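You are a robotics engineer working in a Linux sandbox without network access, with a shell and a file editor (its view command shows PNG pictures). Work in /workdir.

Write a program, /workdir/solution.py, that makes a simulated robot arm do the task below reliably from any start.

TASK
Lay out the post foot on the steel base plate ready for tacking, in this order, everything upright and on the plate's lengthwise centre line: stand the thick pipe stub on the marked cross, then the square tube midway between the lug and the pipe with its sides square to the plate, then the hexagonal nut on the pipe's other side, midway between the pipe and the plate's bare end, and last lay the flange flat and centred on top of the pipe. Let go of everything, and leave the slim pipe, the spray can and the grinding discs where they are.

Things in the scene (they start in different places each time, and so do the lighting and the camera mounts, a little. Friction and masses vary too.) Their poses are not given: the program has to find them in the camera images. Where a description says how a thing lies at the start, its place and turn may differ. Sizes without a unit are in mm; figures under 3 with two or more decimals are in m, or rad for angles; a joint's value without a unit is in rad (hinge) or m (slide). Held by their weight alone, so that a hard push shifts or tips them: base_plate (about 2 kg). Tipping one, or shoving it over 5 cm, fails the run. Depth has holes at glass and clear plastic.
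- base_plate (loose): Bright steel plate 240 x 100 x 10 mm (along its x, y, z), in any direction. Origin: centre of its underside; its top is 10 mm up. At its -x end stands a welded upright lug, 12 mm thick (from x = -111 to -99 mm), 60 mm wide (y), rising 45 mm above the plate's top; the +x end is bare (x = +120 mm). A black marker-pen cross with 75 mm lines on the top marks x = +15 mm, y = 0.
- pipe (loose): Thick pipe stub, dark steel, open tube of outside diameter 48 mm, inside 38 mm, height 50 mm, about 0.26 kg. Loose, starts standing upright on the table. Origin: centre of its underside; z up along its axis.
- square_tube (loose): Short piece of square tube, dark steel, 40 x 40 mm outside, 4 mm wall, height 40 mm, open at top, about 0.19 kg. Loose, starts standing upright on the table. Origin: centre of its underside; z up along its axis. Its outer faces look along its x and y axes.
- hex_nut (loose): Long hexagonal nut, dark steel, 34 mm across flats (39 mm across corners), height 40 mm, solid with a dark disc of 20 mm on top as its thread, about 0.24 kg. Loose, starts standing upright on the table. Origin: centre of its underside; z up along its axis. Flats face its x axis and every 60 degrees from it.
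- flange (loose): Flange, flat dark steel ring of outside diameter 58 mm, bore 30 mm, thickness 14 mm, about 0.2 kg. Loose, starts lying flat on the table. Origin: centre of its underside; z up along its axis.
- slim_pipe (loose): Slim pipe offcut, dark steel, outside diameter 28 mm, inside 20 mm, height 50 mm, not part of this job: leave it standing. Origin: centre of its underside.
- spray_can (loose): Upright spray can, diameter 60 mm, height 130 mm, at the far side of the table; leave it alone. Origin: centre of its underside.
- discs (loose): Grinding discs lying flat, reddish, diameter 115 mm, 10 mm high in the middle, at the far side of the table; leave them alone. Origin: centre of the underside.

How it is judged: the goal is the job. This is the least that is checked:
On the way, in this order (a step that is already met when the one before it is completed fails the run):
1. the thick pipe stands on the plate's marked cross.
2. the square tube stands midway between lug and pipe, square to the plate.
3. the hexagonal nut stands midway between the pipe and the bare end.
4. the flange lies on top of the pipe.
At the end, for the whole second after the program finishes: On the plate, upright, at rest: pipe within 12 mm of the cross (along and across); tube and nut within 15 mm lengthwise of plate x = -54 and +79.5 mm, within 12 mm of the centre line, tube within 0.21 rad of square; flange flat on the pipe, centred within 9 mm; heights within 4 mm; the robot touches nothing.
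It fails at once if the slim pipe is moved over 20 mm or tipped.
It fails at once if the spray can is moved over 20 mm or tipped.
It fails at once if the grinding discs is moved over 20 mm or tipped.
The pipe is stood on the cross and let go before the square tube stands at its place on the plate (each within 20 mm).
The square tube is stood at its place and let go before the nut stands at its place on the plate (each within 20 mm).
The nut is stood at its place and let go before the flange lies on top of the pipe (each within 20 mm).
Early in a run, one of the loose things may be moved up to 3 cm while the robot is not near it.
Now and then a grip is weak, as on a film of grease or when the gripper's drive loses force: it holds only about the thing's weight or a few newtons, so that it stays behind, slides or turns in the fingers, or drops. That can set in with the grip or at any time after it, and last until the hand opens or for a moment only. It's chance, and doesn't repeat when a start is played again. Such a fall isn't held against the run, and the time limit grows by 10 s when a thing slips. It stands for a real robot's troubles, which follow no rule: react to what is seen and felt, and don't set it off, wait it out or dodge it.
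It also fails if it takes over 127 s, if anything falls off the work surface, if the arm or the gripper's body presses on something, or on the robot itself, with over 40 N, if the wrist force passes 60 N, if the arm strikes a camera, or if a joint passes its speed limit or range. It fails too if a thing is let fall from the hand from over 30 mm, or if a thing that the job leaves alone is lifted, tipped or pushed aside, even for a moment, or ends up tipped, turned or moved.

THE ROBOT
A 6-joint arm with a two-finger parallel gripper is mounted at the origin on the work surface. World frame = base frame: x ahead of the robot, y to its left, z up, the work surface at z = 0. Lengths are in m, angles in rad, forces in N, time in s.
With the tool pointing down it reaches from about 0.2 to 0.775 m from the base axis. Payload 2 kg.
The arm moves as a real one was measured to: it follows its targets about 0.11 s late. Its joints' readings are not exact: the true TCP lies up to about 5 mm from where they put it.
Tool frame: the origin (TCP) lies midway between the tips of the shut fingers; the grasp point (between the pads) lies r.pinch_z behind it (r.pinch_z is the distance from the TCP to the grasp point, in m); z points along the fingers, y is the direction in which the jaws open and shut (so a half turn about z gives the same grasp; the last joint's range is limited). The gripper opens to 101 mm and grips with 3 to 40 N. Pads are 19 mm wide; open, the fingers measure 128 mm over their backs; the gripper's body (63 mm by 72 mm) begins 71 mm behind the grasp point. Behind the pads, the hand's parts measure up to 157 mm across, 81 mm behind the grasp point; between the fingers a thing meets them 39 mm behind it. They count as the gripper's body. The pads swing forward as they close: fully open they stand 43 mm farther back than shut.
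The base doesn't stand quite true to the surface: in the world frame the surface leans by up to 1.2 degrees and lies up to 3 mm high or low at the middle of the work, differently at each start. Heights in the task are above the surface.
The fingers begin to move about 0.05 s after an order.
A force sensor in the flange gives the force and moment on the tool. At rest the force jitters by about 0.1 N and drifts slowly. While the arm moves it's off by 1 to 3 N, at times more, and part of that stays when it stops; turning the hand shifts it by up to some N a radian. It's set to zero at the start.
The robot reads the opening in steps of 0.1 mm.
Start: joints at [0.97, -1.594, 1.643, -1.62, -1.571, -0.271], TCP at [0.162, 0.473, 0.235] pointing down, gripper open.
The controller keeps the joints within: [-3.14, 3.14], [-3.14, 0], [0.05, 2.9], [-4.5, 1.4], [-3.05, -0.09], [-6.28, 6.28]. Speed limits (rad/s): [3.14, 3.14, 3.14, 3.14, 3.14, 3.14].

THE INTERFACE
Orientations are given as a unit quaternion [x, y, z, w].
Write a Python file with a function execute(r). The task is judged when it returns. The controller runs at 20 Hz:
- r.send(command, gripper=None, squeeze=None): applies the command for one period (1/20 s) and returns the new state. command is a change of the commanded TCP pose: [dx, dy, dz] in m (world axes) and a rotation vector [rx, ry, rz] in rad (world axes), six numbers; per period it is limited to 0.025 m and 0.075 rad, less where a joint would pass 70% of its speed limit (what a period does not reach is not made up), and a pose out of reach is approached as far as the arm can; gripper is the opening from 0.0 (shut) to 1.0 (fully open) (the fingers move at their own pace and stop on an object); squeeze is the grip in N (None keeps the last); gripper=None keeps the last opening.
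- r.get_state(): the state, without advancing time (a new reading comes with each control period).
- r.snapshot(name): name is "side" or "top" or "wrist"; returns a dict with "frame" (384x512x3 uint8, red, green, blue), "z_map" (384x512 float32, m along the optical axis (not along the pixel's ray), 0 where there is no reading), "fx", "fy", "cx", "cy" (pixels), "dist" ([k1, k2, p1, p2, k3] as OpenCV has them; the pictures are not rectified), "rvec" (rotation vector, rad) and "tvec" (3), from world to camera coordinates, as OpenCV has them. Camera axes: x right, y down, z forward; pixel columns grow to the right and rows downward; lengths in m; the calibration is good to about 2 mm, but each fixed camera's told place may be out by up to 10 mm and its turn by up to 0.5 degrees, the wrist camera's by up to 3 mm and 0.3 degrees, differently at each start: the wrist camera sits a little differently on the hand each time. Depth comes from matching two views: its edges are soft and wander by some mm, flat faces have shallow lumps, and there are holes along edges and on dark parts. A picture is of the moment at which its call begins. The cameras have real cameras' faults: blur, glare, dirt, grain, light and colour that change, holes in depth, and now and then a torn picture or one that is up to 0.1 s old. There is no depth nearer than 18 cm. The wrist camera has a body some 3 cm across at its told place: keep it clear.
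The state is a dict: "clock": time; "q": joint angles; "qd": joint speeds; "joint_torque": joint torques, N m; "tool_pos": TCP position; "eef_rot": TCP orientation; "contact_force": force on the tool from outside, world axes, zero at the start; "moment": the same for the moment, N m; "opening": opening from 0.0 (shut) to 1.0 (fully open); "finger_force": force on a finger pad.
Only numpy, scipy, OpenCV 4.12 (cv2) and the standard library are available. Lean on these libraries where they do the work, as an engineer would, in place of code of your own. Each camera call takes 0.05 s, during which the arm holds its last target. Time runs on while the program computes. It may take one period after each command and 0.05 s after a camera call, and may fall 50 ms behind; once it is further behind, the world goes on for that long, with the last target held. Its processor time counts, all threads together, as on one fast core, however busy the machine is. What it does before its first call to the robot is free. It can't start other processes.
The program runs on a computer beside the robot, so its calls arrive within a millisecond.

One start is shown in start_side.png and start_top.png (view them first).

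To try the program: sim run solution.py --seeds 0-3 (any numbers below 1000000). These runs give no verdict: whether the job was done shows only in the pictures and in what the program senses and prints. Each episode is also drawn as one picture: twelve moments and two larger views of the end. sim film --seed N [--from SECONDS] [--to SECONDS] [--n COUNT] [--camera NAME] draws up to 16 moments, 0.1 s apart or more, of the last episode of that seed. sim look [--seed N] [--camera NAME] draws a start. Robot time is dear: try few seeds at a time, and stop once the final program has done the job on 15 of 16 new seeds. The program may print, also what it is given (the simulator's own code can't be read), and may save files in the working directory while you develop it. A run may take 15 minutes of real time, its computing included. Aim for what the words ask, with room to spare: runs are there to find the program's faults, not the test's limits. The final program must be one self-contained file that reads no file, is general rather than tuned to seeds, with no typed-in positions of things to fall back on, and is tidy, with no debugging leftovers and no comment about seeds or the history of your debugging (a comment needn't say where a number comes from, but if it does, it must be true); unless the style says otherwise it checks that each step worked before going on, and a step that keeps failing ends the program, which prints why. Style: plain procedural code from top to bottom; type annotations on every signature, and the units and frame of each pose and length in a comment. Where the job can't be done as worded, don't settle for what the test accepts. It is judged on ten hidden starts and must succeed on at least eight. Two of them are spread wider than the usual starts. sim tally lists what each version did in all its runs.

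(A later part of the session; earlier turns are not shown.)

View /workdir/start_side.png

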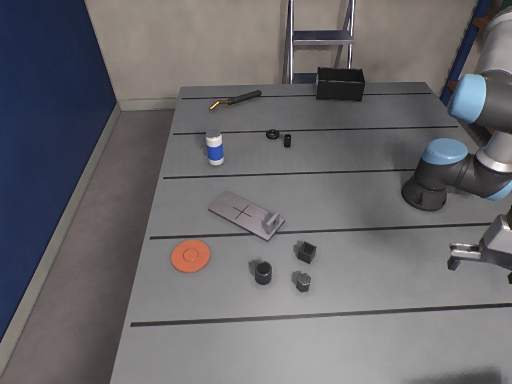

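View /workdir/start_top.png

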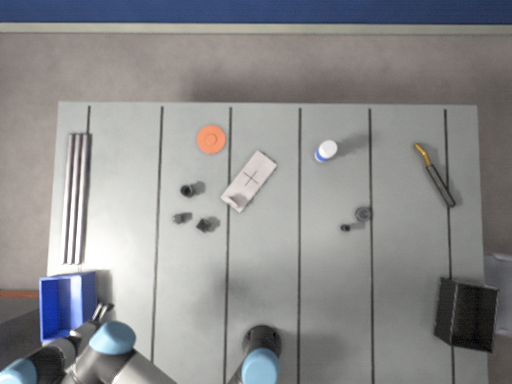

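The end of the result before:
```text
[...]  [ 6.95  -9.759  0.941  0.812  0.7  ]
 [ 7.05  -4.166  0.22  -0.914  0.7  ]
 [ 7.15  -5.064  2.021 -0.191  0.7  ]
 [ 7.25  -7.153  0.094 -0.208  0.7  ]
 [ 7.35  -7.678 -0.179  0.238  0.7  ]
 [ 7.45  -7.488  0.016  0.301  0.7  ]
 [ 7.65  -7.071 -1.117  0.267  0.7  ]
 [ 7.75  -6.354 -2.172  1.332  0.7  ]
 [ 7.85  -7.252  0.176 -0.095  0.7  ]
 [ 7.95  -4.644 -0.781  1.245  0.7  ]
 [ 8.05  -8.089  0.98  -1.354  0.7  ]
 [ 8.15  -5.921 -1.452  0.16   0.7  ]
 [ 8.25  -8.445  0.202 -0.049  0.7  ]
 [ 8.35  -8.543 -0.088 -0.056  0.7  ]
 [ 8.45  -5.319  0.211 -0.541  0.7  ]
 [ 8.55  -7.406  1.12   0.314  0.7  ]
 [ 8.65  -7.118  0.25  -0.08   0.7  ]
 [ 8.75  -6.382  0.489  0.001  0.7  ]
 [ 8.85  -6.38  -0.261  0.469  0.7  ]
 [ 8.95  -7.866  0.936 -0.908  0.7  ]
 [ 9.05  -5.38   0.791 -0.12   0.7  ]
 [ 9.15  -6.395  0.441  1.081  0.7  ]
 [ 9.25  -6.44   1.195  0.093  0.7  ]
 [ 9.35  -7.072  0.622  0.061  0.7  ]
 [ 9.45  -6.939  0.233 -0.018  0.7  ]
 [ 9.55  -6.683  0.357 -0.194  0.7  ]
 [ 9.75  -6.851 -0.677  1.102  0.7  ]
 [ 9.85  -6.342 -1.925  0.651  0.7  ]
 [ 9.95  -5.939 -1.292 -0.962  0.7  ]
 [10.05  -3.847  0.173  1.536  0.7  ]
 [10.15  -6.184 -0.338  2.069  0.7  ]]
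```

```bash
cd /workdir; cat >> src/a_head.py <<'E'
BORDER = 0.008        # m, strip beside a top face that must not be at the face's height
GOOD_SCORE = 0.45     # least match score at which a close look confirms a thing
LUG_X = -0.105        # m, plate frame

# Per part. x: its place on the centre line (m, plate frame); base: height of its underside
# there (m); tips: how far above its underside the fingertips hold it (m).
JOB = {
    "pipe": dict(x=0.015, base=0.010, tips=0.018),
    "tube": dict(x=-0.054, base=0.010, tips=0.013),
    "nut": dict(x=0.0795, base=0.010, tips=0.013),
    "flange": dict(x=0.015, base=0.060, tips=0.003),
}
PLACE_TOLERANCE = 0.005  # m, plate frame; a part farther off is picked up again
SQUARE_TOLERANCE = 0.09  # rad, tube against plate
ATTEMPTS = 4             # per part

PERIOD = 0.05            # s
FULL_OPENING = 0.101     # m
SQUEEZE = 25.0           # N
JAW_GAP = 0.011          # m, between each open pad and the part
CAMERA_XY = np.array([0.095, 0.018])  # m, hand frame, nominal
SURVEY_Z = 0.28          # m, TCP, world
LOOK_Z = 0.14            # m, TCP, world; the fingers clear the spray can
CARRY_HEIGHT = 0.075     # m, underside of a carried part; clears lug, pipes, tube and nut
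MAP_CELL = 0.004         # m, obstacle map
MAP_CORNER = np.array([-0.1, -0.8])  # m, world
MAP_CELLS = (275, 400)   # along world x and y
E
cat > src/b_motion.py <<'E'


# ---------------------------------------------------------------- geometry

def turned(xy: np.ndarray, yaw: float) -> np.ndarray:
    """Points xy (m, last axis) turned by yaw (rad) about the origin of their frame."""
    c, s = np.cos(yaw), np.sin(yaw)
    return np.asarray(xy) @ np.array([[c, s], [-s, c]])


def wrapped(angle: float, period: float = 2 * np.pi) -> float:
    """The angle (rad) reduced to within half a period of zero."""
    return (angle + period / 2) % period - period / 2


def bearing(xy: np.ndarray) -> float:
    """Direction (rad, world) of xy (m, world) from the robot's base."""
    return float(np.arctan2(xy[1], xy[0]))


def arc(start: np.ndarray, goal: np.ndarray, bulge: tuple[float, float], s: np.ndarray) -> np.ndarray:
    """Points (m, world) at shares s of a way round the base from start to goal (m, world).

    bulge: how far the first and second half of the way are drawn outwards, in m.
    """
    radius = (1 - s) * np.hypot(*start[:2]) + s * np.hypot(*goal[:2])
    radius = radius + 3 * s * (1 - s) * ((1 - s) * bulge[0] + s * bulge[1])
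    angle = (1 - s) * bearing(start) + s * bearing(goal)
    return np.column_stack([radius * np.cos(angle), radius * np.sin(angle), (1 - s) * start[2] + s * goal[2]])


def tip_rise(opening: float) -> float:
    """How far (m) the fingertips stand above the TCP at an opening (m).

    The pads ride on a swinging link, sized here to give the stated 43 mm when fully open.
    """
    link, shut = 0.055, 0.0032  # m; its length, and its sideways reach when shut
    return float(np.sqrt(link ** 2 - shut ** 2) - np.sqrt(link ** 2 - (shut + opening / 2) ** 2))


# ---------------------------------------------------------------- moving

def step(rig: dict, pos: np.ndarray, yaw: float) -> dict:
    """Command the TCP to pos (m, world) and the hand to yaw (rad, world) for one period."""
    state = rig["robot"].send([*(pos - rig["pos"]), 0.0, 0.0, yaw - rig["yaw"]])
    rig["pos"], rig["yaw"] = np.array(pos), yaw
    return state


def wait(rig: dict, seconds: float) -> np.ndarray:
    """Hold still; returns the mean force on the tool (N, world) over the last three periods."""
    states = [step(rig, rig["pos"], rig["yaw"]) for _ in range(round(seconds / PERIOD))]
    return np.mean([state["contact_force"] for state in states[-3:]], axis=0)


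def has_part(rig: dict, name: str) -> bool:
    """Whether the fingers are stopped at about the part's width."""
    opening = rig["robot"].get_state()["opening"] * FULL_OPENING
    return -0.004 < opening - SHAPES[name]["width"] < 0.008


def move(rig: dict, goal: np.ndarray, yaw: float, speed: float = 0.42,
         bulge: tuple[float, float] = (0.0, 0.0), holding: str = "") -> bool:
    """Move the TCP smoothly to goal (m, world) and the hand to yaw (rad, world).

    speed is the top speed in m/s and bulge is as for arc. If `holding` names a part,
    stops and returns False as soon as that part has left the fingers.
    """
    start, start_yaw = rig["pos"], rig["yaw"]
    longest = np.linalg.norm(np.diff(arc(start, goal, bulge, np.linspace(0, 1, 21)), axis=0), axis=1).max()
    length = 20 * longest
    seconds = max(1.5 * length / speed, np.sqrt(6 * length / 1.5), 1.5 * abs(yaw - start_yaw) / 1.4, 0.1)
    t = np.linspace(0, 1, int(np.ceil(seconds / PERIOD)) + 1)[1:]
    shares = t * t * (3 - 2 * t)
    for pos, share in zip(arc(start, goal, bulge, shares), shares):
        step(rig, pos, start_yaw + share * (yaw - start_yaw))
        if holding and not has_part(rig, holding):
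            return False
    return True


def rise(rig: dict, z: float, holding: str = "") -> bool:
    """Move the TCP straight up to z (m, world) if it is lower; holding as for move."""
    return rig["pos"][2] >= z or move(rig, np.array([*rig["pos"][:2], z]), rig["yaw"], holding=holding)


def feel_down(rig: dict, slow_z: float, floor_z: float, holding: str = "") -> bool:
    """Lower the TCP, creeping below slow_z, until it meets something or reaches floor_z (m, world).

    Returns whether it met something. Stops early if the part named by `holding` is lost.
    """
    rest = wait(rig, 0.25)[2]
    speed = 0.0  # m/s
    while rig["pos"][2] > floor_z + 1e-6:
        speed = min(speed + 0.02, 0.07, 0.012 + 6.0 * max(rig["pos"][2] - slow_z, 0.0))
        z = max(rig["pos"][2] - speed * PERIOD, floor_z)
        state = step(rig, np.array([*rig["pos"][:2], z]), rig["yaw"])
        if state["contact_force"][2] - rest > 5.0:
            step(rig, np.array([*rig["pos"][:2], state["tool_pos"][2]]), rig["yaw"])
            return True
        if holding and not has_part(rig, holding):
            break
    return False


def order_jaws(rig: dict, opening: float) -> None:
    """Start the fingers towards an opening (m)."""
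    rig["robot"].send(np.zeros(6), gripper=opening / FULL_OPENING, squeeze=SQUEEZE)


def set_jaws(rig: dict, opening: float) -> None:
    """Move the fingers to an opening (m) and wait until they have stopped."""
    order_jaws(rig, opening)
    readings = []
    while len(readings) < 4 or (np.ptp(readings[-3:]) > 0.002 and len(readings) < 40):
        readings.append(step(rig, rig["pos"], rig["yaw"])["opening"])
E
cat >> src/c_vision.py <<'E'


def locate(view: dict, name: str, base: float, centre: np.ndarray, reach: float) -> tuple[np.ndarray, float]:
    """Fine pose and score of a thing at any yaw; base, centre and reach as for match."""
    return refine(view, name, base, search(view, name, base, centre, reach)[0], 0.008)


def facing_bare_end(view: dict, plate: np.ndarray) -> np.ndarray:
    """The plate's pose, turned half round if need be so that the lug is at its -x end."""
    tall = turned(view["points"][view["height"] > 0.03][:, :2] - plate[:2], -plate[2])  # m, plate frame
    at_end = (np.abs(np.abs(tall[:, 0]) + LUG_X) < 0.008) & (np.abs(tall[:, 1]) < 0.03)
    if at_end.sum() < 30:
        raise RuntimeError("the plate's lug cannot be seen")
    return plate + [0, 0, np.pi * (np.median(tall[at_end, 0]) > 0)]


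def update_map(rig: dict, view: dict, use: np.ndarray) -> None:
    """Write the heights (m) of the pixels marked in `use` into the obstacle map."""
    cells = ((view["points"][use][:, :2] - MAP_CORNER) // MAP_CELL).astype(int)
    inside = np.all((cells >= 0) & (cells < MAP_CELLS), axis=1)
    index = tuple(cells[inside].T)
    rig["map"][index] = 0.0
    np.maximum.at(rig["map"], index, view["height"][use][inside])


def capture(rig: dict, mapped: bool = True) -> dict:
    """Let the arm come to rest and take a wrist view, by default adding it to the obstacle map."""
    wait(rig, 0.35)
    state = rig["robot"].get_state()
    camera_side = Rotation.from_quat(state["eef_rot"]).apply([1, 0, 0])
    rig["pos"] = np.array(state["tool_pos"])
    rig["yaw"] += wrapped(bearing(camera_side) - rig["yaw"])
    view = make_view(rig["robot"].snapshot("wrist"), np.array([*turned(rig["camera_fix"], rig["yaw"]), 0.0]))
    if mapped:
        update_map(rig, view, np.linalg.norm(view["points"][..., :2] - view["eye"][:2], axis=2) < 0.28)
    return view
E
cat > src/d_plan.py <<'E'


# ---------------------------------------------------------------- planning

def hand_yaws(xy: np.ndarray, first: float, spacing: float) -> list[float]:
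    """Hand yaws first + k * spacing (rad, world) usable with the TCP at xy (m, world).

    They keep the last joint within half a turn of its middle and the camera off the arm.
    """
    yaws = [bearing(xy) + wrapped(first + k * spacing - bearing(xy)) for k in range(round(2 * np.pi / spacing))]
    return [yaw for yaw in yaws if np.hypot(*(xy[:2] + turned(CAMERA_XY, yaw))) > 0.25]


def roomiest_yaw(rig: dict, name: str, xy: np.ndarray, base: float, yaws: list[float]) -> tuple[float, float]:
    """The yaw (rad, world) at which the open hand best fits round a part, and its room (m).

    The part stands at xy (m, world), `base` m above the table. Shorter turns break ties.
    """
    shape = SHAPES[name]
    cells = np.argwhere(rig["map"] > 0.005)
    heights = rig["map"][tuple(cells.T)]
    offsets = (cells + 0.5) * MAP_CELL + MAP_CORNER - xy[:2]  # m, world axes
    distance = np.linalg.norm(offsets, axis=1)
    near = (distance > part_radius(name) + 0.006) & (distance < 0.15)
    tips, pad = base + JOB[name]["tips"], shape["width"] / 2 + JAW_GAP
    # Pads, links, body and camera as boxes: centre x, half x, half y (m, hand frame), underside (m).
    boxes = [(0.0, 0.010, pad + 0.014, tips), (0.0, 0.018, pad + 0.030, tips + 0.028),
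             (0.0, 0.036, 0.079, tips + 0.055), (0.06, 0.055, 0.035, tips + 0.140)]
    rooms = []
    for yaw in yaws:
        local = turned(offsets[near], -yaw)
        room = 0.025
        for centre, half_x, half_y, underside in boxes:
            gaps = np.abs(local[heights[near] > underside - 0.004] - [centre, 0]) - [half_x, half_y]
            signed = np.linalg.norm(np.maximum(gaps, 0), axis=1) + np.minimum(gaps.max(axis=1), 0)
            room = signed.min(initial=room)
        rooms.append(room)
    best = int(np.argmax(np.array(rooms) - 0.002 * np.abs(np.array(yaws) - rig["yaw"])))
    return yaws[best], rooms[best]


def part_radius(name: str) -> float:
    """Distance (m) from a part's axis to its farthest corner."""
    shape = SHAPES[name]
    return shape["width"] / 2 / (np.cos(np.pi / shape["sides"]) if shape["sides"] else 1.0)


def clearest_bulge(rig: dict, start: np.ndarray, goal: np.ndarray) -> tuple[float, float]:
    """Bulge (m, see arc) of the way from start to goal (m, world) that passes over the least.

    A part may slip at any time, so it should not pass above anything it could knock over.
    """
    hazard = np.zeros(MAP_CELLS)
    for height, radius, weight in ((0.005, 0.04, 2.0), (0.025, 0.08, 20.0), (0.085, 0.11, 200.0)):  # m, m, 1
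        distance = cv2.distanceTransform((rig["map"] <= height).astype(np.uint8), cv2.DIST_L2, 3) * MAP_CELL
        hazard += weight * np.clip(1 - distance / radius, 0, 1)
    options = [(a, b) for a in np.arange(-0.24, 0.19, 0.03) for b in np.arange(-0.24, 0.19, 0.03)]
    costs = []
    for bulge in options:
        way = arc(start, goal, bulge, np.linspace(0, 1, 40))[:, :2]
        radii = np.linalg.norm(way[1:-1], axis=1)
        cells = np.clip(((way[1:] - MAP_CORNER) // MAP_CELL).astype(int), 0, np.array(MAP_CELLS) - 1)
        weights = 1 + hazard[tuple(cells.T)] + 1000.0 * np.append((radii < 0.27) | (radii > 0.76), False)
        costs.append(np.linalg.norm(np.diff(way, axis=0), axis=1) @ weights)
    return options[int(np.argmin(costs))]
E
cat > src/e_task.py <<'E'


# ---------------------------------------------------------------- finding things

def look_at(rig: dict, xy: np.ndarray, yaws: list[float] | None = None, z: float = LOOK_Z) -> dict:
    """View xy (m, world) from straight above, with the TCP at z (m, world).

    Of yaws (rad, world; any by default) takes the nearest that keeps the TCP well within reach.
    """
    yaws = yaws or [rig["yaw"], *(bearing(xy) + np.radians(np.arange(-120, 121, 15)))]
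    radii = np.array([np.hypot(*(xy[:2] - turned(CAMERA_XY, yaw))) for yaw in yaws])
    strain = np.maximum(np.abs(radii - 0.5) - 0.24, 0)
    yaw = yaws[int(np.argmin(100 * strain + np.abs(np.array(yaws) - rig["yaw"])))]
    rise(rig, LOOK_Z)
    move(rig, np.array([*(xy[:2] - turned(CAMERA_XY, yaw)), z]), yaw)
    return capture(rig)


def survey(rig: dict, radius: float) -> None:
    """Sweep the camera across the table at a radius (m) from the base and keep the views."""
    angles = np.linspace(-0.76, 0.76, 5) * (-1 if rig["pos"][1] > 0 else 1)  # rad, world
    rig["survey"] = [look_at(rig, turned([radius, 0], angle), [angle], SURVEY_Z) for angle in angles]


def confirm(rig: dict, name: str, xy: np.ndarray) -> dict | None:
    """Look closely for a thing near xy (m, world).

    Returns its "pose", its "base" (m above the table) and the "view", or None.
    """
    for _ in range(3):
        if name == "plate":
            view = look_at(rig, xy + turned([0.05, 0], bearing(xy)), [bearing(xy)], LOOK_Z + 0.06)
        else:
            view = look_at(rig, xy)
        bases = [0.0] if name == "plate" else sorted({0.0, SHAPES["plate"]["height"], JOB[name]["base"]})
        fits = [(*locate(view, name, base, xy, 0.09), base) for base in bases]
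        pose, score, base = max(fits, key=lambda fit: fit[1])
        if score < 0.3:
            return None
        if score >= GOOD_SCORE and np.linalg.norm(pose[:2] - xy) < 0.02:
            return dict(pose=pose, base=base, view=view)
        xy = pose[:2]
    return None


def find(rig: dict, name: str, last_seen: np.ndarray | None = None) -> dict:
    """Find a thing where it was last seen (m, world) or else anywhere; result as for confirm."""
    if last_seen is not None and (found := confirm(rig, name, last_seen[:2])):
        return found
    for radius in (None, 0.52, 0.70):  # m; the first round uses the views at hand
        if radius:
            survey(rig, radius)
        guesses = [search(view, name, 0.0, 0.88 * view["eye"], 0.22) for view in rig["survey"]]
        tried = []
        for pose, score in sorted(guesses, key=lambda guess: -guess[1]):
            fresh = all(np.linalg.norm(pose[:2] - xy) > 0.03 for xy in tried)
            if score > 0.3 and fresh and np.hypot(*pose[:2]) < 0.8:
                tried.append(pose[:2])
                if found := confirm(rig, name, pose[:2]):
                    return found
    raise RuntimeError(f"the {name} cannot be found standing on the table")


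def follow_plate(rig: dict, view: dict) -> bool:
    """Update the plate's pose from a view; returns whether the plate was seen well enough."""
    pose, score = refine(view, "plate", 0.0, rig["plate"], 0.045)
    if score > 0.35:
        rig["plate"] = pose
    return score > 0.35


def calibrate_camera(rig: dict, name: str, xy: np.ndarray) -> None:
    """Measure the camera's sideways mounting error from two opposite looks at a part at xy (m, world)."""
    yaws = sorted(bearing(xy) + np.array([-np.pi / 2, np.pi / 2]), key=lambda yaw: abs(yaw - rig["yaw"]))
    for _ in range(2):
        (first, score_1), (second, score_2) = [locate(look_at(rig, xy, [yaw]), name, 0.0, xy, 0.04) for yaw in yaws]
        fix = turned((first - second)[:2] / 2, -yaws[1])  # m, hand frame
        if min(score_1, score_2) > GOOD_SCORE and np.linalg.norm(fix) < 0.009:
            rig["camera_fix"] = fix
            return
        xy, yaws = second[:2], yaws[::-1]
    raise RuntimeError("opposite looks at one part disagree, so the camera cannot be trusted")


# ---------------------------------------------------------------- handling parts

def tcp_z(view: dict, name: str, xy: np.ndarray, base: float) -> float:
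    """World z (m) of the TCP holding a part at xy (m, world), its underside `base` m above the table."""
    return table_z(view, xy) + base + JOB[name]["tips"] - tip_rise(SHAPES[name]["width"])


def place_of(rig: dict, name: str) -> np.ndarray:
    """Where a part belongs (m, world); the flange goes where the pipe really stands."""
    spot = rig["pipe_spot"] if name == "flange" else [JOB[name]["x"], 0.0]  # m, plate frame
    return rig["plate"][:2] + turned(spot, rig["plate"][2])


def pick(rig: dict, name: str, found: dict) -> bool:
    """Grip a part (found as by confirm) and lift it to carrying height; returns whether it came along."""
    shape, pose, view = SHAPES[name], found["pose"], found["view"]
    opening = shape["width"] + 2 * JAW_GAP
    yaws = hand_yaws(pose, pose[2], shape["turn"] or np.pi / 12)
    yaw, room = roomiest_yaw(rig, name, pose, found["base"], yaws)
    if room < -0.002:
        raise RuntimeError(f"there is no room for the fingers round the {name}")
    grip_z = tcp_z(view, name, pose, found["base"])
    order_jaws(rig, opening)
    move(rig, np.array([*pose[:2], LOOK_Z]), yaw)
    move(rig, np.array([*pose[:2], grip_z + shape["height"] - JOB[name]["tips"] + 0.005]), yaw)

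    if name == "flange":
        # Too thin to trust the camera's height: feel for what it lies on with the open fingertips.
        drop = tip_rise(opening) - tip_rise(shape["width"]) + JOB[name]["tips"]
        if feel_down(rig, grip_z - drop + 0.006, grip_z - drop - 0.005):
            if rig["pos"][2] > grip_z - drop + 0.008:
                return False
            grip_z = rig["pos"][2] + drop
        move(rig, np.array([*pose[:2], grip_z]), yaw)
    elif feel_down(rig, grip_z, grip_z):
        return False
    wait(rig, 0.1)
    set_jaws(rig, shape["width"] - 0.010)
    if not has_part(rig, name):
        return False
    cv2.circle(rig["map"], tuple(((pose[:2] - MAP_CORNER) // MAP_CELL).astype(int)[::-1].tolist()),
               int((part_radius(name) + 0.010) / MAP_CELL), 0.0, cv2.FILLED)
    return rise(rig, grip_z - found["base"] + CARRY_HEIGHT, name)


def place(rig: dict, name: str, view: dict) -> bool:
    """Carry the held part to its place and set it down; view gives the table's height on the way.

    Returns False, at once, if the part is lost.
    """
    base, xy = JOB[name]["base"], place_of(rig, name)
    yaws = hand_yaws(xy, rig["plate"][2], np.pi / 2 if name == "tube" else np.pi / 6)
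    yaw, _ = roomiest_yaw(rig, name, xy, base, yaws)
    hover = np.array([*xy, tcp_z(view, name, xy, CARRY_HEIGHT)])
    if not move(rig, hover, yaw, 0.35, clearest_bulge(rig, rig["pos"], hover), name):
        return False

    view, planned = capture(rig, mapped=False), rig["plate"]
    follow_plate(rig, view)
    xy, yaw = place_of(rig, name), yaw + rig["plate"][2] - planned[2]
    if not move(rig, np.array([*xy, rig["pos"][2]]), yaw, holding=name):
        return False
    seat_z = tcp_z(view, name, xy, base)
    return feel_down(rig, seat_z + 0.005, seat_z - 0.008, name)


def let_go(rig: dict, name: str) -> None:
    """Open the fingers and lift the hand clear."""
    set_jaws(rig, SHAPES[name]["width"] + 2 * JAW_GAP)
    rise(rig, LOOK_Z)


def is_in_place(rig: dict, name: str, found: dict) -> bool:
    """Whether a part (found as by confirm) stands where it belongs, judged against the plate in the same view."""
    if found["base"] != JOB[name]["base"] or not follow_plate(rig, found["view"]):
        return False
    pose, plate = found["pose"], rig["plate"]
    error = turned(pose[:2] - place_of(rig, name), -plate[2])  # m, plate frame
    skew = wrapped(pose[2] - plate[2], np.pi / 2) if name == "tube" else 0.0  # rad
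    print(f"{name}: {1000 * error[0]:+.1f} mm along, {1000 * error[1]:+.1f} mm across, {skew:+.2f} rad")
    if name == "pipe":
        rig["pipe_spot"] = turned(pose[:2] - plate[:2], -plate[2])
    return np.abs(error).max() < PLACE_TOLERANCE and abs(skew) < SQUARE_TOLERANCE


def lay_part(rig: dict, name: str, found: dict) -> None:
    """Bring a part (found as by confirm) to its place, trying again until it is seen there."""
    for _ in range(ATTEMPTS):
        if not (pick(rig, name, found) and place(rig, name, found["view"])):
            print(f"{name}: not carried through at {rig['robot'].get_state()['clock']:.1f} s, looking again")
        let_go(rig, name)
        found = find(rig, name, rig["pos"])
        if is_in_place(rig, name, found):
            return
    raise RuntimeError(f"the {name} is not in its place after {ATTEMPTS} attempts")


def execute(r: Any) -> None:
    """Do the job with robot r, or print why it stopped."""
    state = r.get_state()
    rig = dict(
        robot=r,
        pos=np.array(state["tool_pos"]),  # m, world: the commanded TCP
        yaw=bearing(Rotation.from_quat(state["eef_rot"]).apply([1, 0, 0])),  # rad, world: the commanded hand
        camera_fix=np.zeros(2),  # m, hand frame: added to the wrist camera's told place
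        map=np.zeros(MAP_CELLS, np.float32),  # m above the table: the highest thing in each cell
    )
    try:
        # The spray can stands beyond most wrist views, so tall things are first mapped from above.
        overview = make_view(r.snapshot("top"), np.zeros(3))
        update_map(rig, overview, (overview["height"] > 0.08) & (overview["height"] < 0.16))
        survey(rig, 0.63)
        plate = find(rig, "plate")
        rig["plate"] = facing_bare_end(plate["view"], plate["pose"])
        pipe = find(rig, "pipe")["pose"]
        calibrate_camera(rig, "pipe", pipe[:2])
        for name in JOB:
            lay_part(rig, name, find(rig, name, pipe if name == "pipe" else None))
        print(f"done at {r.get_state()['clock']:.1f} s")
    except RuntimeError as reason:
        print(f"stopped: {reason}")
E
cat > src/z_dev.py <<'E'


import pickle, os, time
class _P:
    def __init__(s,r): s.r=r; s.log=[]; s.shots=[]; s.ev=[]; s.pinch_z=r.pinch_z
    def get_state(s): return s.r.get_state()
    def send(s,*a,**k):
        st=s.r.send(*a,**k); s.log.append(st); return st
    def snapshot(s,n):
        p=s.r.snapshot(n); s.shots.append(dict(p,tag=n,state=s.r.get_state())); return p
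_ex=execute
def _wrap(fn,fmt):
    f=globals()[fn]
    def g(*a,**k):
        o=f(*a,**k); print('   ',round(_R.get_state()['clock'],2),fn,fmt(a,o)); return o
    globals()[fn]=g
def execute(r):
    global _R
    np.set_printoptions(precision=4,suppress=True)
    _R=p=_P(r)
    if VERB:
        _wrap('confirm',lambda a,o:(a[1],o and (o['pose'],o['base'])))
        _wrap('refine',lambda a,o:(a[1],a[2],o[0],round(o[1],2)) if o[1]>0.3 else '')
        _wrap('roomiest_yaw',lambda a,o:np.array(o))
    _wrap('calibrate_camera',lambda a,o:a[0]['camera_fix'])
    _wrap('feel_down',lambda a,o:(o,np.array([a[0]['pos'][2]-a[1]]),a[3:]))
    try: _ex(p)
    finally:
        i=0
        while os.path.exists(f'd/r{i}.pkl'): i+=1
        print('log',i); pickle.dump((p.shots,p.log),open(f'd/r{i}.pkl','wb'))
E
cat > mk.sh <<'E'
cat src/[a-e]_*.py > solution.py
(cat solution.py; echo "VERB=${1:-0}"; cat src/z_dev.py) > dev.py
E
sh mk.sh 1; sim run dev.py --seeds 1
```

```text
seed 1: ran (109.92 s, 1.07 s of it while the program computed)
  peaks (forces smoothed over 0.04 s; joint_speed as a share of its limit): {'wrist_N': 32.65, 'joint_speed': 0.49}
  printed:
        9.47 refine ('plate', 0.0, array([0.4574, 0.1159, 2.8274]), 0.87)
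        9.47 confirm ('plate', (array([0.4574, 0.1159, 2.8274]), 0.0))
        10.93 refine ('pipe', 0.0, array([0.4314, 0.3379, 0.    ]), 0.66)
        10.93 refine 
        10.93 confirm ('pipe', (array([0.4314, 0.3379, 0.    ]), 0.0))
        12.68 refine ('pipe', 0.0, array([0.4354, 0.3379, 0.    ]), 0.61)
        16.57 refine ('pipe', 0.0, array([0.4314, 0.3319, 0.    ]), 0.62)
        16.57 calibrate_camera [ 0.0011 -0.0034]
        17.07 refine ('pipe', 0.0, array([0.4334, 0.3349, 0.    ]), 0.62)
        17.07 refine 
        17.07 confirm ('pipe', (array([0.4334, 0.3349, 0.    ]), 0.0))
        17.07 roomiest_yaw [0.7854 0.0156]
        20.38 feel_down (False, array([0.]), ())
        21.38 roomiest_yaw [0.733 0.025]
        23.18 refine ('plate', 0.0, array([0.4604, 0.1139, 2.8187]), 0.6)
        25.23 feel_down (True, array([-0.0048]), ('pipe',))
        27.38 refine 
        27.38 refine ('pipe', 0.01, array([0.4462, 0.1187, 0.    ]), 0.63)
        27.38 confirm ('pipe', (array([0.4462, 0.1187, 0.    ]), 0.01))
        27.44 refine ('plate', 0.0, array([0.4584, 0.1139, 2.8274]), 0.77)
    pipe: -1.9 mm along, -0.7 mm across, +0.00 rad
        29.09 refine ('tube', 0.0, array([0.5124, 0.4019, 0.6283]), 0.66)
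        29.14 refine 
        29.14 confirm ('tube', (array([0.5124, 0.4019, 0.6283]), 0.0))
        29.14 roomiest_yaw [0.6283 0.025 ]
        31.39 feel_down (False, array([0.]), ())
        32.39 roomiest_yaw [-0.3142  0.0237]
        34.89 refine ('plate', 0.0, array([0.4604, 0.1109, 2.8362]), 0.31)
        36.24 feel_down (True, array([0.0055]), ('tube',))
        38.39 refine 
        38.39 refine ('tube', 0.01, array([0.5107, 0.0972, 1.2654]), 0.68)
        38.39 confirm ('tube', (array([0.5107, 0.0972, 1.2654]), 0.01))
        38.47 refine ('plate', 0.0, array([0.4584, 0.1139, 2.8274]), 0.7)
    tube: -1.0 mm along, -0.3 mm across, +0.01 rad
        40.32 refine ('nut', 0.0, array([ 0.5889, -0.2494,  0.6109]), 0.77)
        40.37 refine 
        40.37 confirm ('nut', (array([ 0.5889, -0.2494,  0.6109]), 0.0))
        40.37 roomiest_yaw [-0.4363  0.025 ]
        42.62 feel_down (False, array([0.]), ())
    nut: not carried through at 43.4 s, looking again
        45.52 refine ('nut', 0.0, array([ 0.5929, -0.2494,  0.0698]), 0.76)
        45.52 refine 
        45.52 confirm ('nut', (array([ 0.5929, -0.2494,  0.0698]), 0.0))
        45.52 roomiest_yaw [0.0698 0.025 ]
        47.77 feel_down (False, array([0.]), ())
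        48.77 roomiest_yaw [-0.3142 -0.0085]
        51.37 refine ('plate', 0.0, array([0.4604, 0.1129, 2.8274]), 0.55)
        53.42 feel_down (True, array([-0.0055]), ('nut',))
        55.52 refine 
        55.52 refine ('nut', 0.01, array([0.3848, 0.1375, 0.7679]), 0.84)
        55.52 confirm ('nut', (array([0.3848, 0.1375, 0.7679]), 0.01))
        55.58 refine ('plate', 0.0, array([0.4514, 0.1169, 2.8274]), 0.44)
    nut: -9.8 mm along, +1.0 mm across, +0.00 rad
        55.58 roomiest_yaw [-0.2793  0.0209]
        57.78 feel_down (False, array([0.]), ())
        58.78 roomiest_yaw [-0.3142  0.025 ]
        59.38 refine ('plate', 0.0, array([0.4294, 0.1229, 2.8362]), 0.54)
        61.63 feel_down (True, array([-0.0058]), ('nut',))
        63.73 refine 
        63.73 refine ('nut', 0.01, array([0.3546, 0.1468, 0.672 ]), 0.82)
        63.73 confirm ('nut', (array([0.3546, 0.1468, 0.672 ]), 0.01))
        63.8 refine ('plate', 0.0, array([0.4464, 0.1189, 2.8274]), 0.39)
    nut: +16.4 mm along, +1.8 mm across, +0.00 rad
        63.8 roomiest_yaw [-0.3752  0.025 ]
        66.0 feel_down (False, array([0.]), ())
        67.0 roomiest_yaw [-0.3142  0.025 ]
        67.7 refine ('plate', 0.0, array([0.4574, 0.1139, 2.8274]), 0.55)
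        69.85 feel_down (True, array([-0.0055]), ('nut',))
        71.95 refine 
        71.95 refine ('nut', 0.01, array([0.3818, 0.1395, 0.8029]), 0.83)
        71.95 confirm ('nut', (array([0.3818, 0.1395, 0.8029]), 0.01))
        72.03 refine ('plate', 0.0, array([0.4544, 0.1159, 2.8274]), 0.44)
    nut: -3.2 mm along, +0.0 mm across, +0.00 rad
        74.17 refine ('flange', 0.0, array([ 0.4647, -0.2591,  0.    ]), 0.86)
        74.17 refine 
        74.17 refine 
        74.17 confirm ('flange', (array([ 0.4647, -0.2591,  0.    ]), 0.0))
        74.17 roomiest_yaw [-0.2618  0.025 ]
        76.97 feel_down (True, array([-0.005]), ())
        78.22 roomiest_yaw [-0.3142  0.025 ]
        81.17 refine ('plate', 0.0, array([0.4614, 0.1119, 2.8362]), 0.47)
        82.47 feel_down (True, array([-0.0041]), ('flange',))
        84.53 refine ('flange', 0.0, array([0.5111, 0.1195, 0.    ]), 0.31)
        84.53 refine 
        84.53 refine ('flange', 0.06, array([0.4491, 0.1165, 0.    ]), 0.68)
        84.53 confirm ('flange', (array([0.4491, 0.1165, 0.    ]), 0.06))
        84.58 refine ('plate', 0.0, array([0.4564, 0.1149, 2.8274]), 0.56)
    flange: -5.7 mm along, +1.4 mm across, +0.00 rad
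        84.58 roomiest_yaw [-0.2618  0.025 ]
        87.53 feel_down (False, array([-0.011]), ())
        88.53 roomiest_yaw [-0.3142  0.025 ]
        89.13 refine ('plate', 0.0, array([0.4624, 0.1119, 2.8274]), 0.45)
        90.48 feel_down (True, array([-0.0053]), ('flange',))
        92.53 refine ('flange', 0.0, array([0.5122, 0.1197, 0.    ]), 0.31)
        92.53 refine 
        92.53 refine ('flange', 0.06, array([0.4512, 0.1167, 0.    ]), 0.69)
        92.53 confirm ('flange', (array([0.4512, 0.1167, 0.    ]), 0.06))
        92.6 refine ('plate', 0.0, array([0.4564, 0.1149, 2.8274]), 0.56)
    flange: -7.6 mm along, +0.7 mm across, +0.00 rad
        92.6 roomiest_yaw [-0.2618  0.025 ]
        95.55 feel_down (False, array([-0.011]), ())
        96.55 roomiest_yaw [-0.3142  0.025 ]
        97.15 refine ('plate', 0.0, array([0.4624, 0.1119, 2.8274]), 0.45)
        98.5 feel_down (True, array([-0.0054]), ('flange',))
        100.55 refine ('flange', 0.0, array([0.5112, 0.1197, 0.    ]), 0.31)
        100.55 refine 
        100.55 refine ('flange', 0.06, array([0.4502, 0.1167, 0.    ]), 0.7)
        100.55 confirm ('flange', (array([0.4502, 0.1167, 0.    ]), 0.06))
        100.61 refine ('plate', 0.0, array([0.4554, 0.1149, 2.8274]), 0.56)
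    flange: -7.6 mm along, +0.7 mm across, +0.00 rad
        100.61 roomiest_yaw [-0.2618  0.025 ]
        103.56 feel_down (False, array([-0.011]), ())
        104.56 roomiest_yaw [-0.3142  0.025 ]
        105.16 refine ('plate', 0.0, array([0.4594, 0.1129, 2.8274]), 0.45)
        106.46 feel_down (True, array([-0.0054]), ('flange',))
        108.51 refine 
        108.51 refine 
        108.51 refine ('flange', 0.06, array([0.4472, 0.1177, 0.    ]), 0.71)
        108.51 confirm ('flange', (array([0.4472, 0.1177, 0.    ]), 0.06))
        108.57 refine ('plate', 0.0, array([0.4524, 0.1159, 2.8274]), 0.56)
    flange: -7.6 mm along, +0.7 mm across, +0.00 rad
    stopped: the flange is not in its place after 4 attempts
    log 0
seed 1 drawn, picture: /workdir/pics/film_5_1.png
1 run
```

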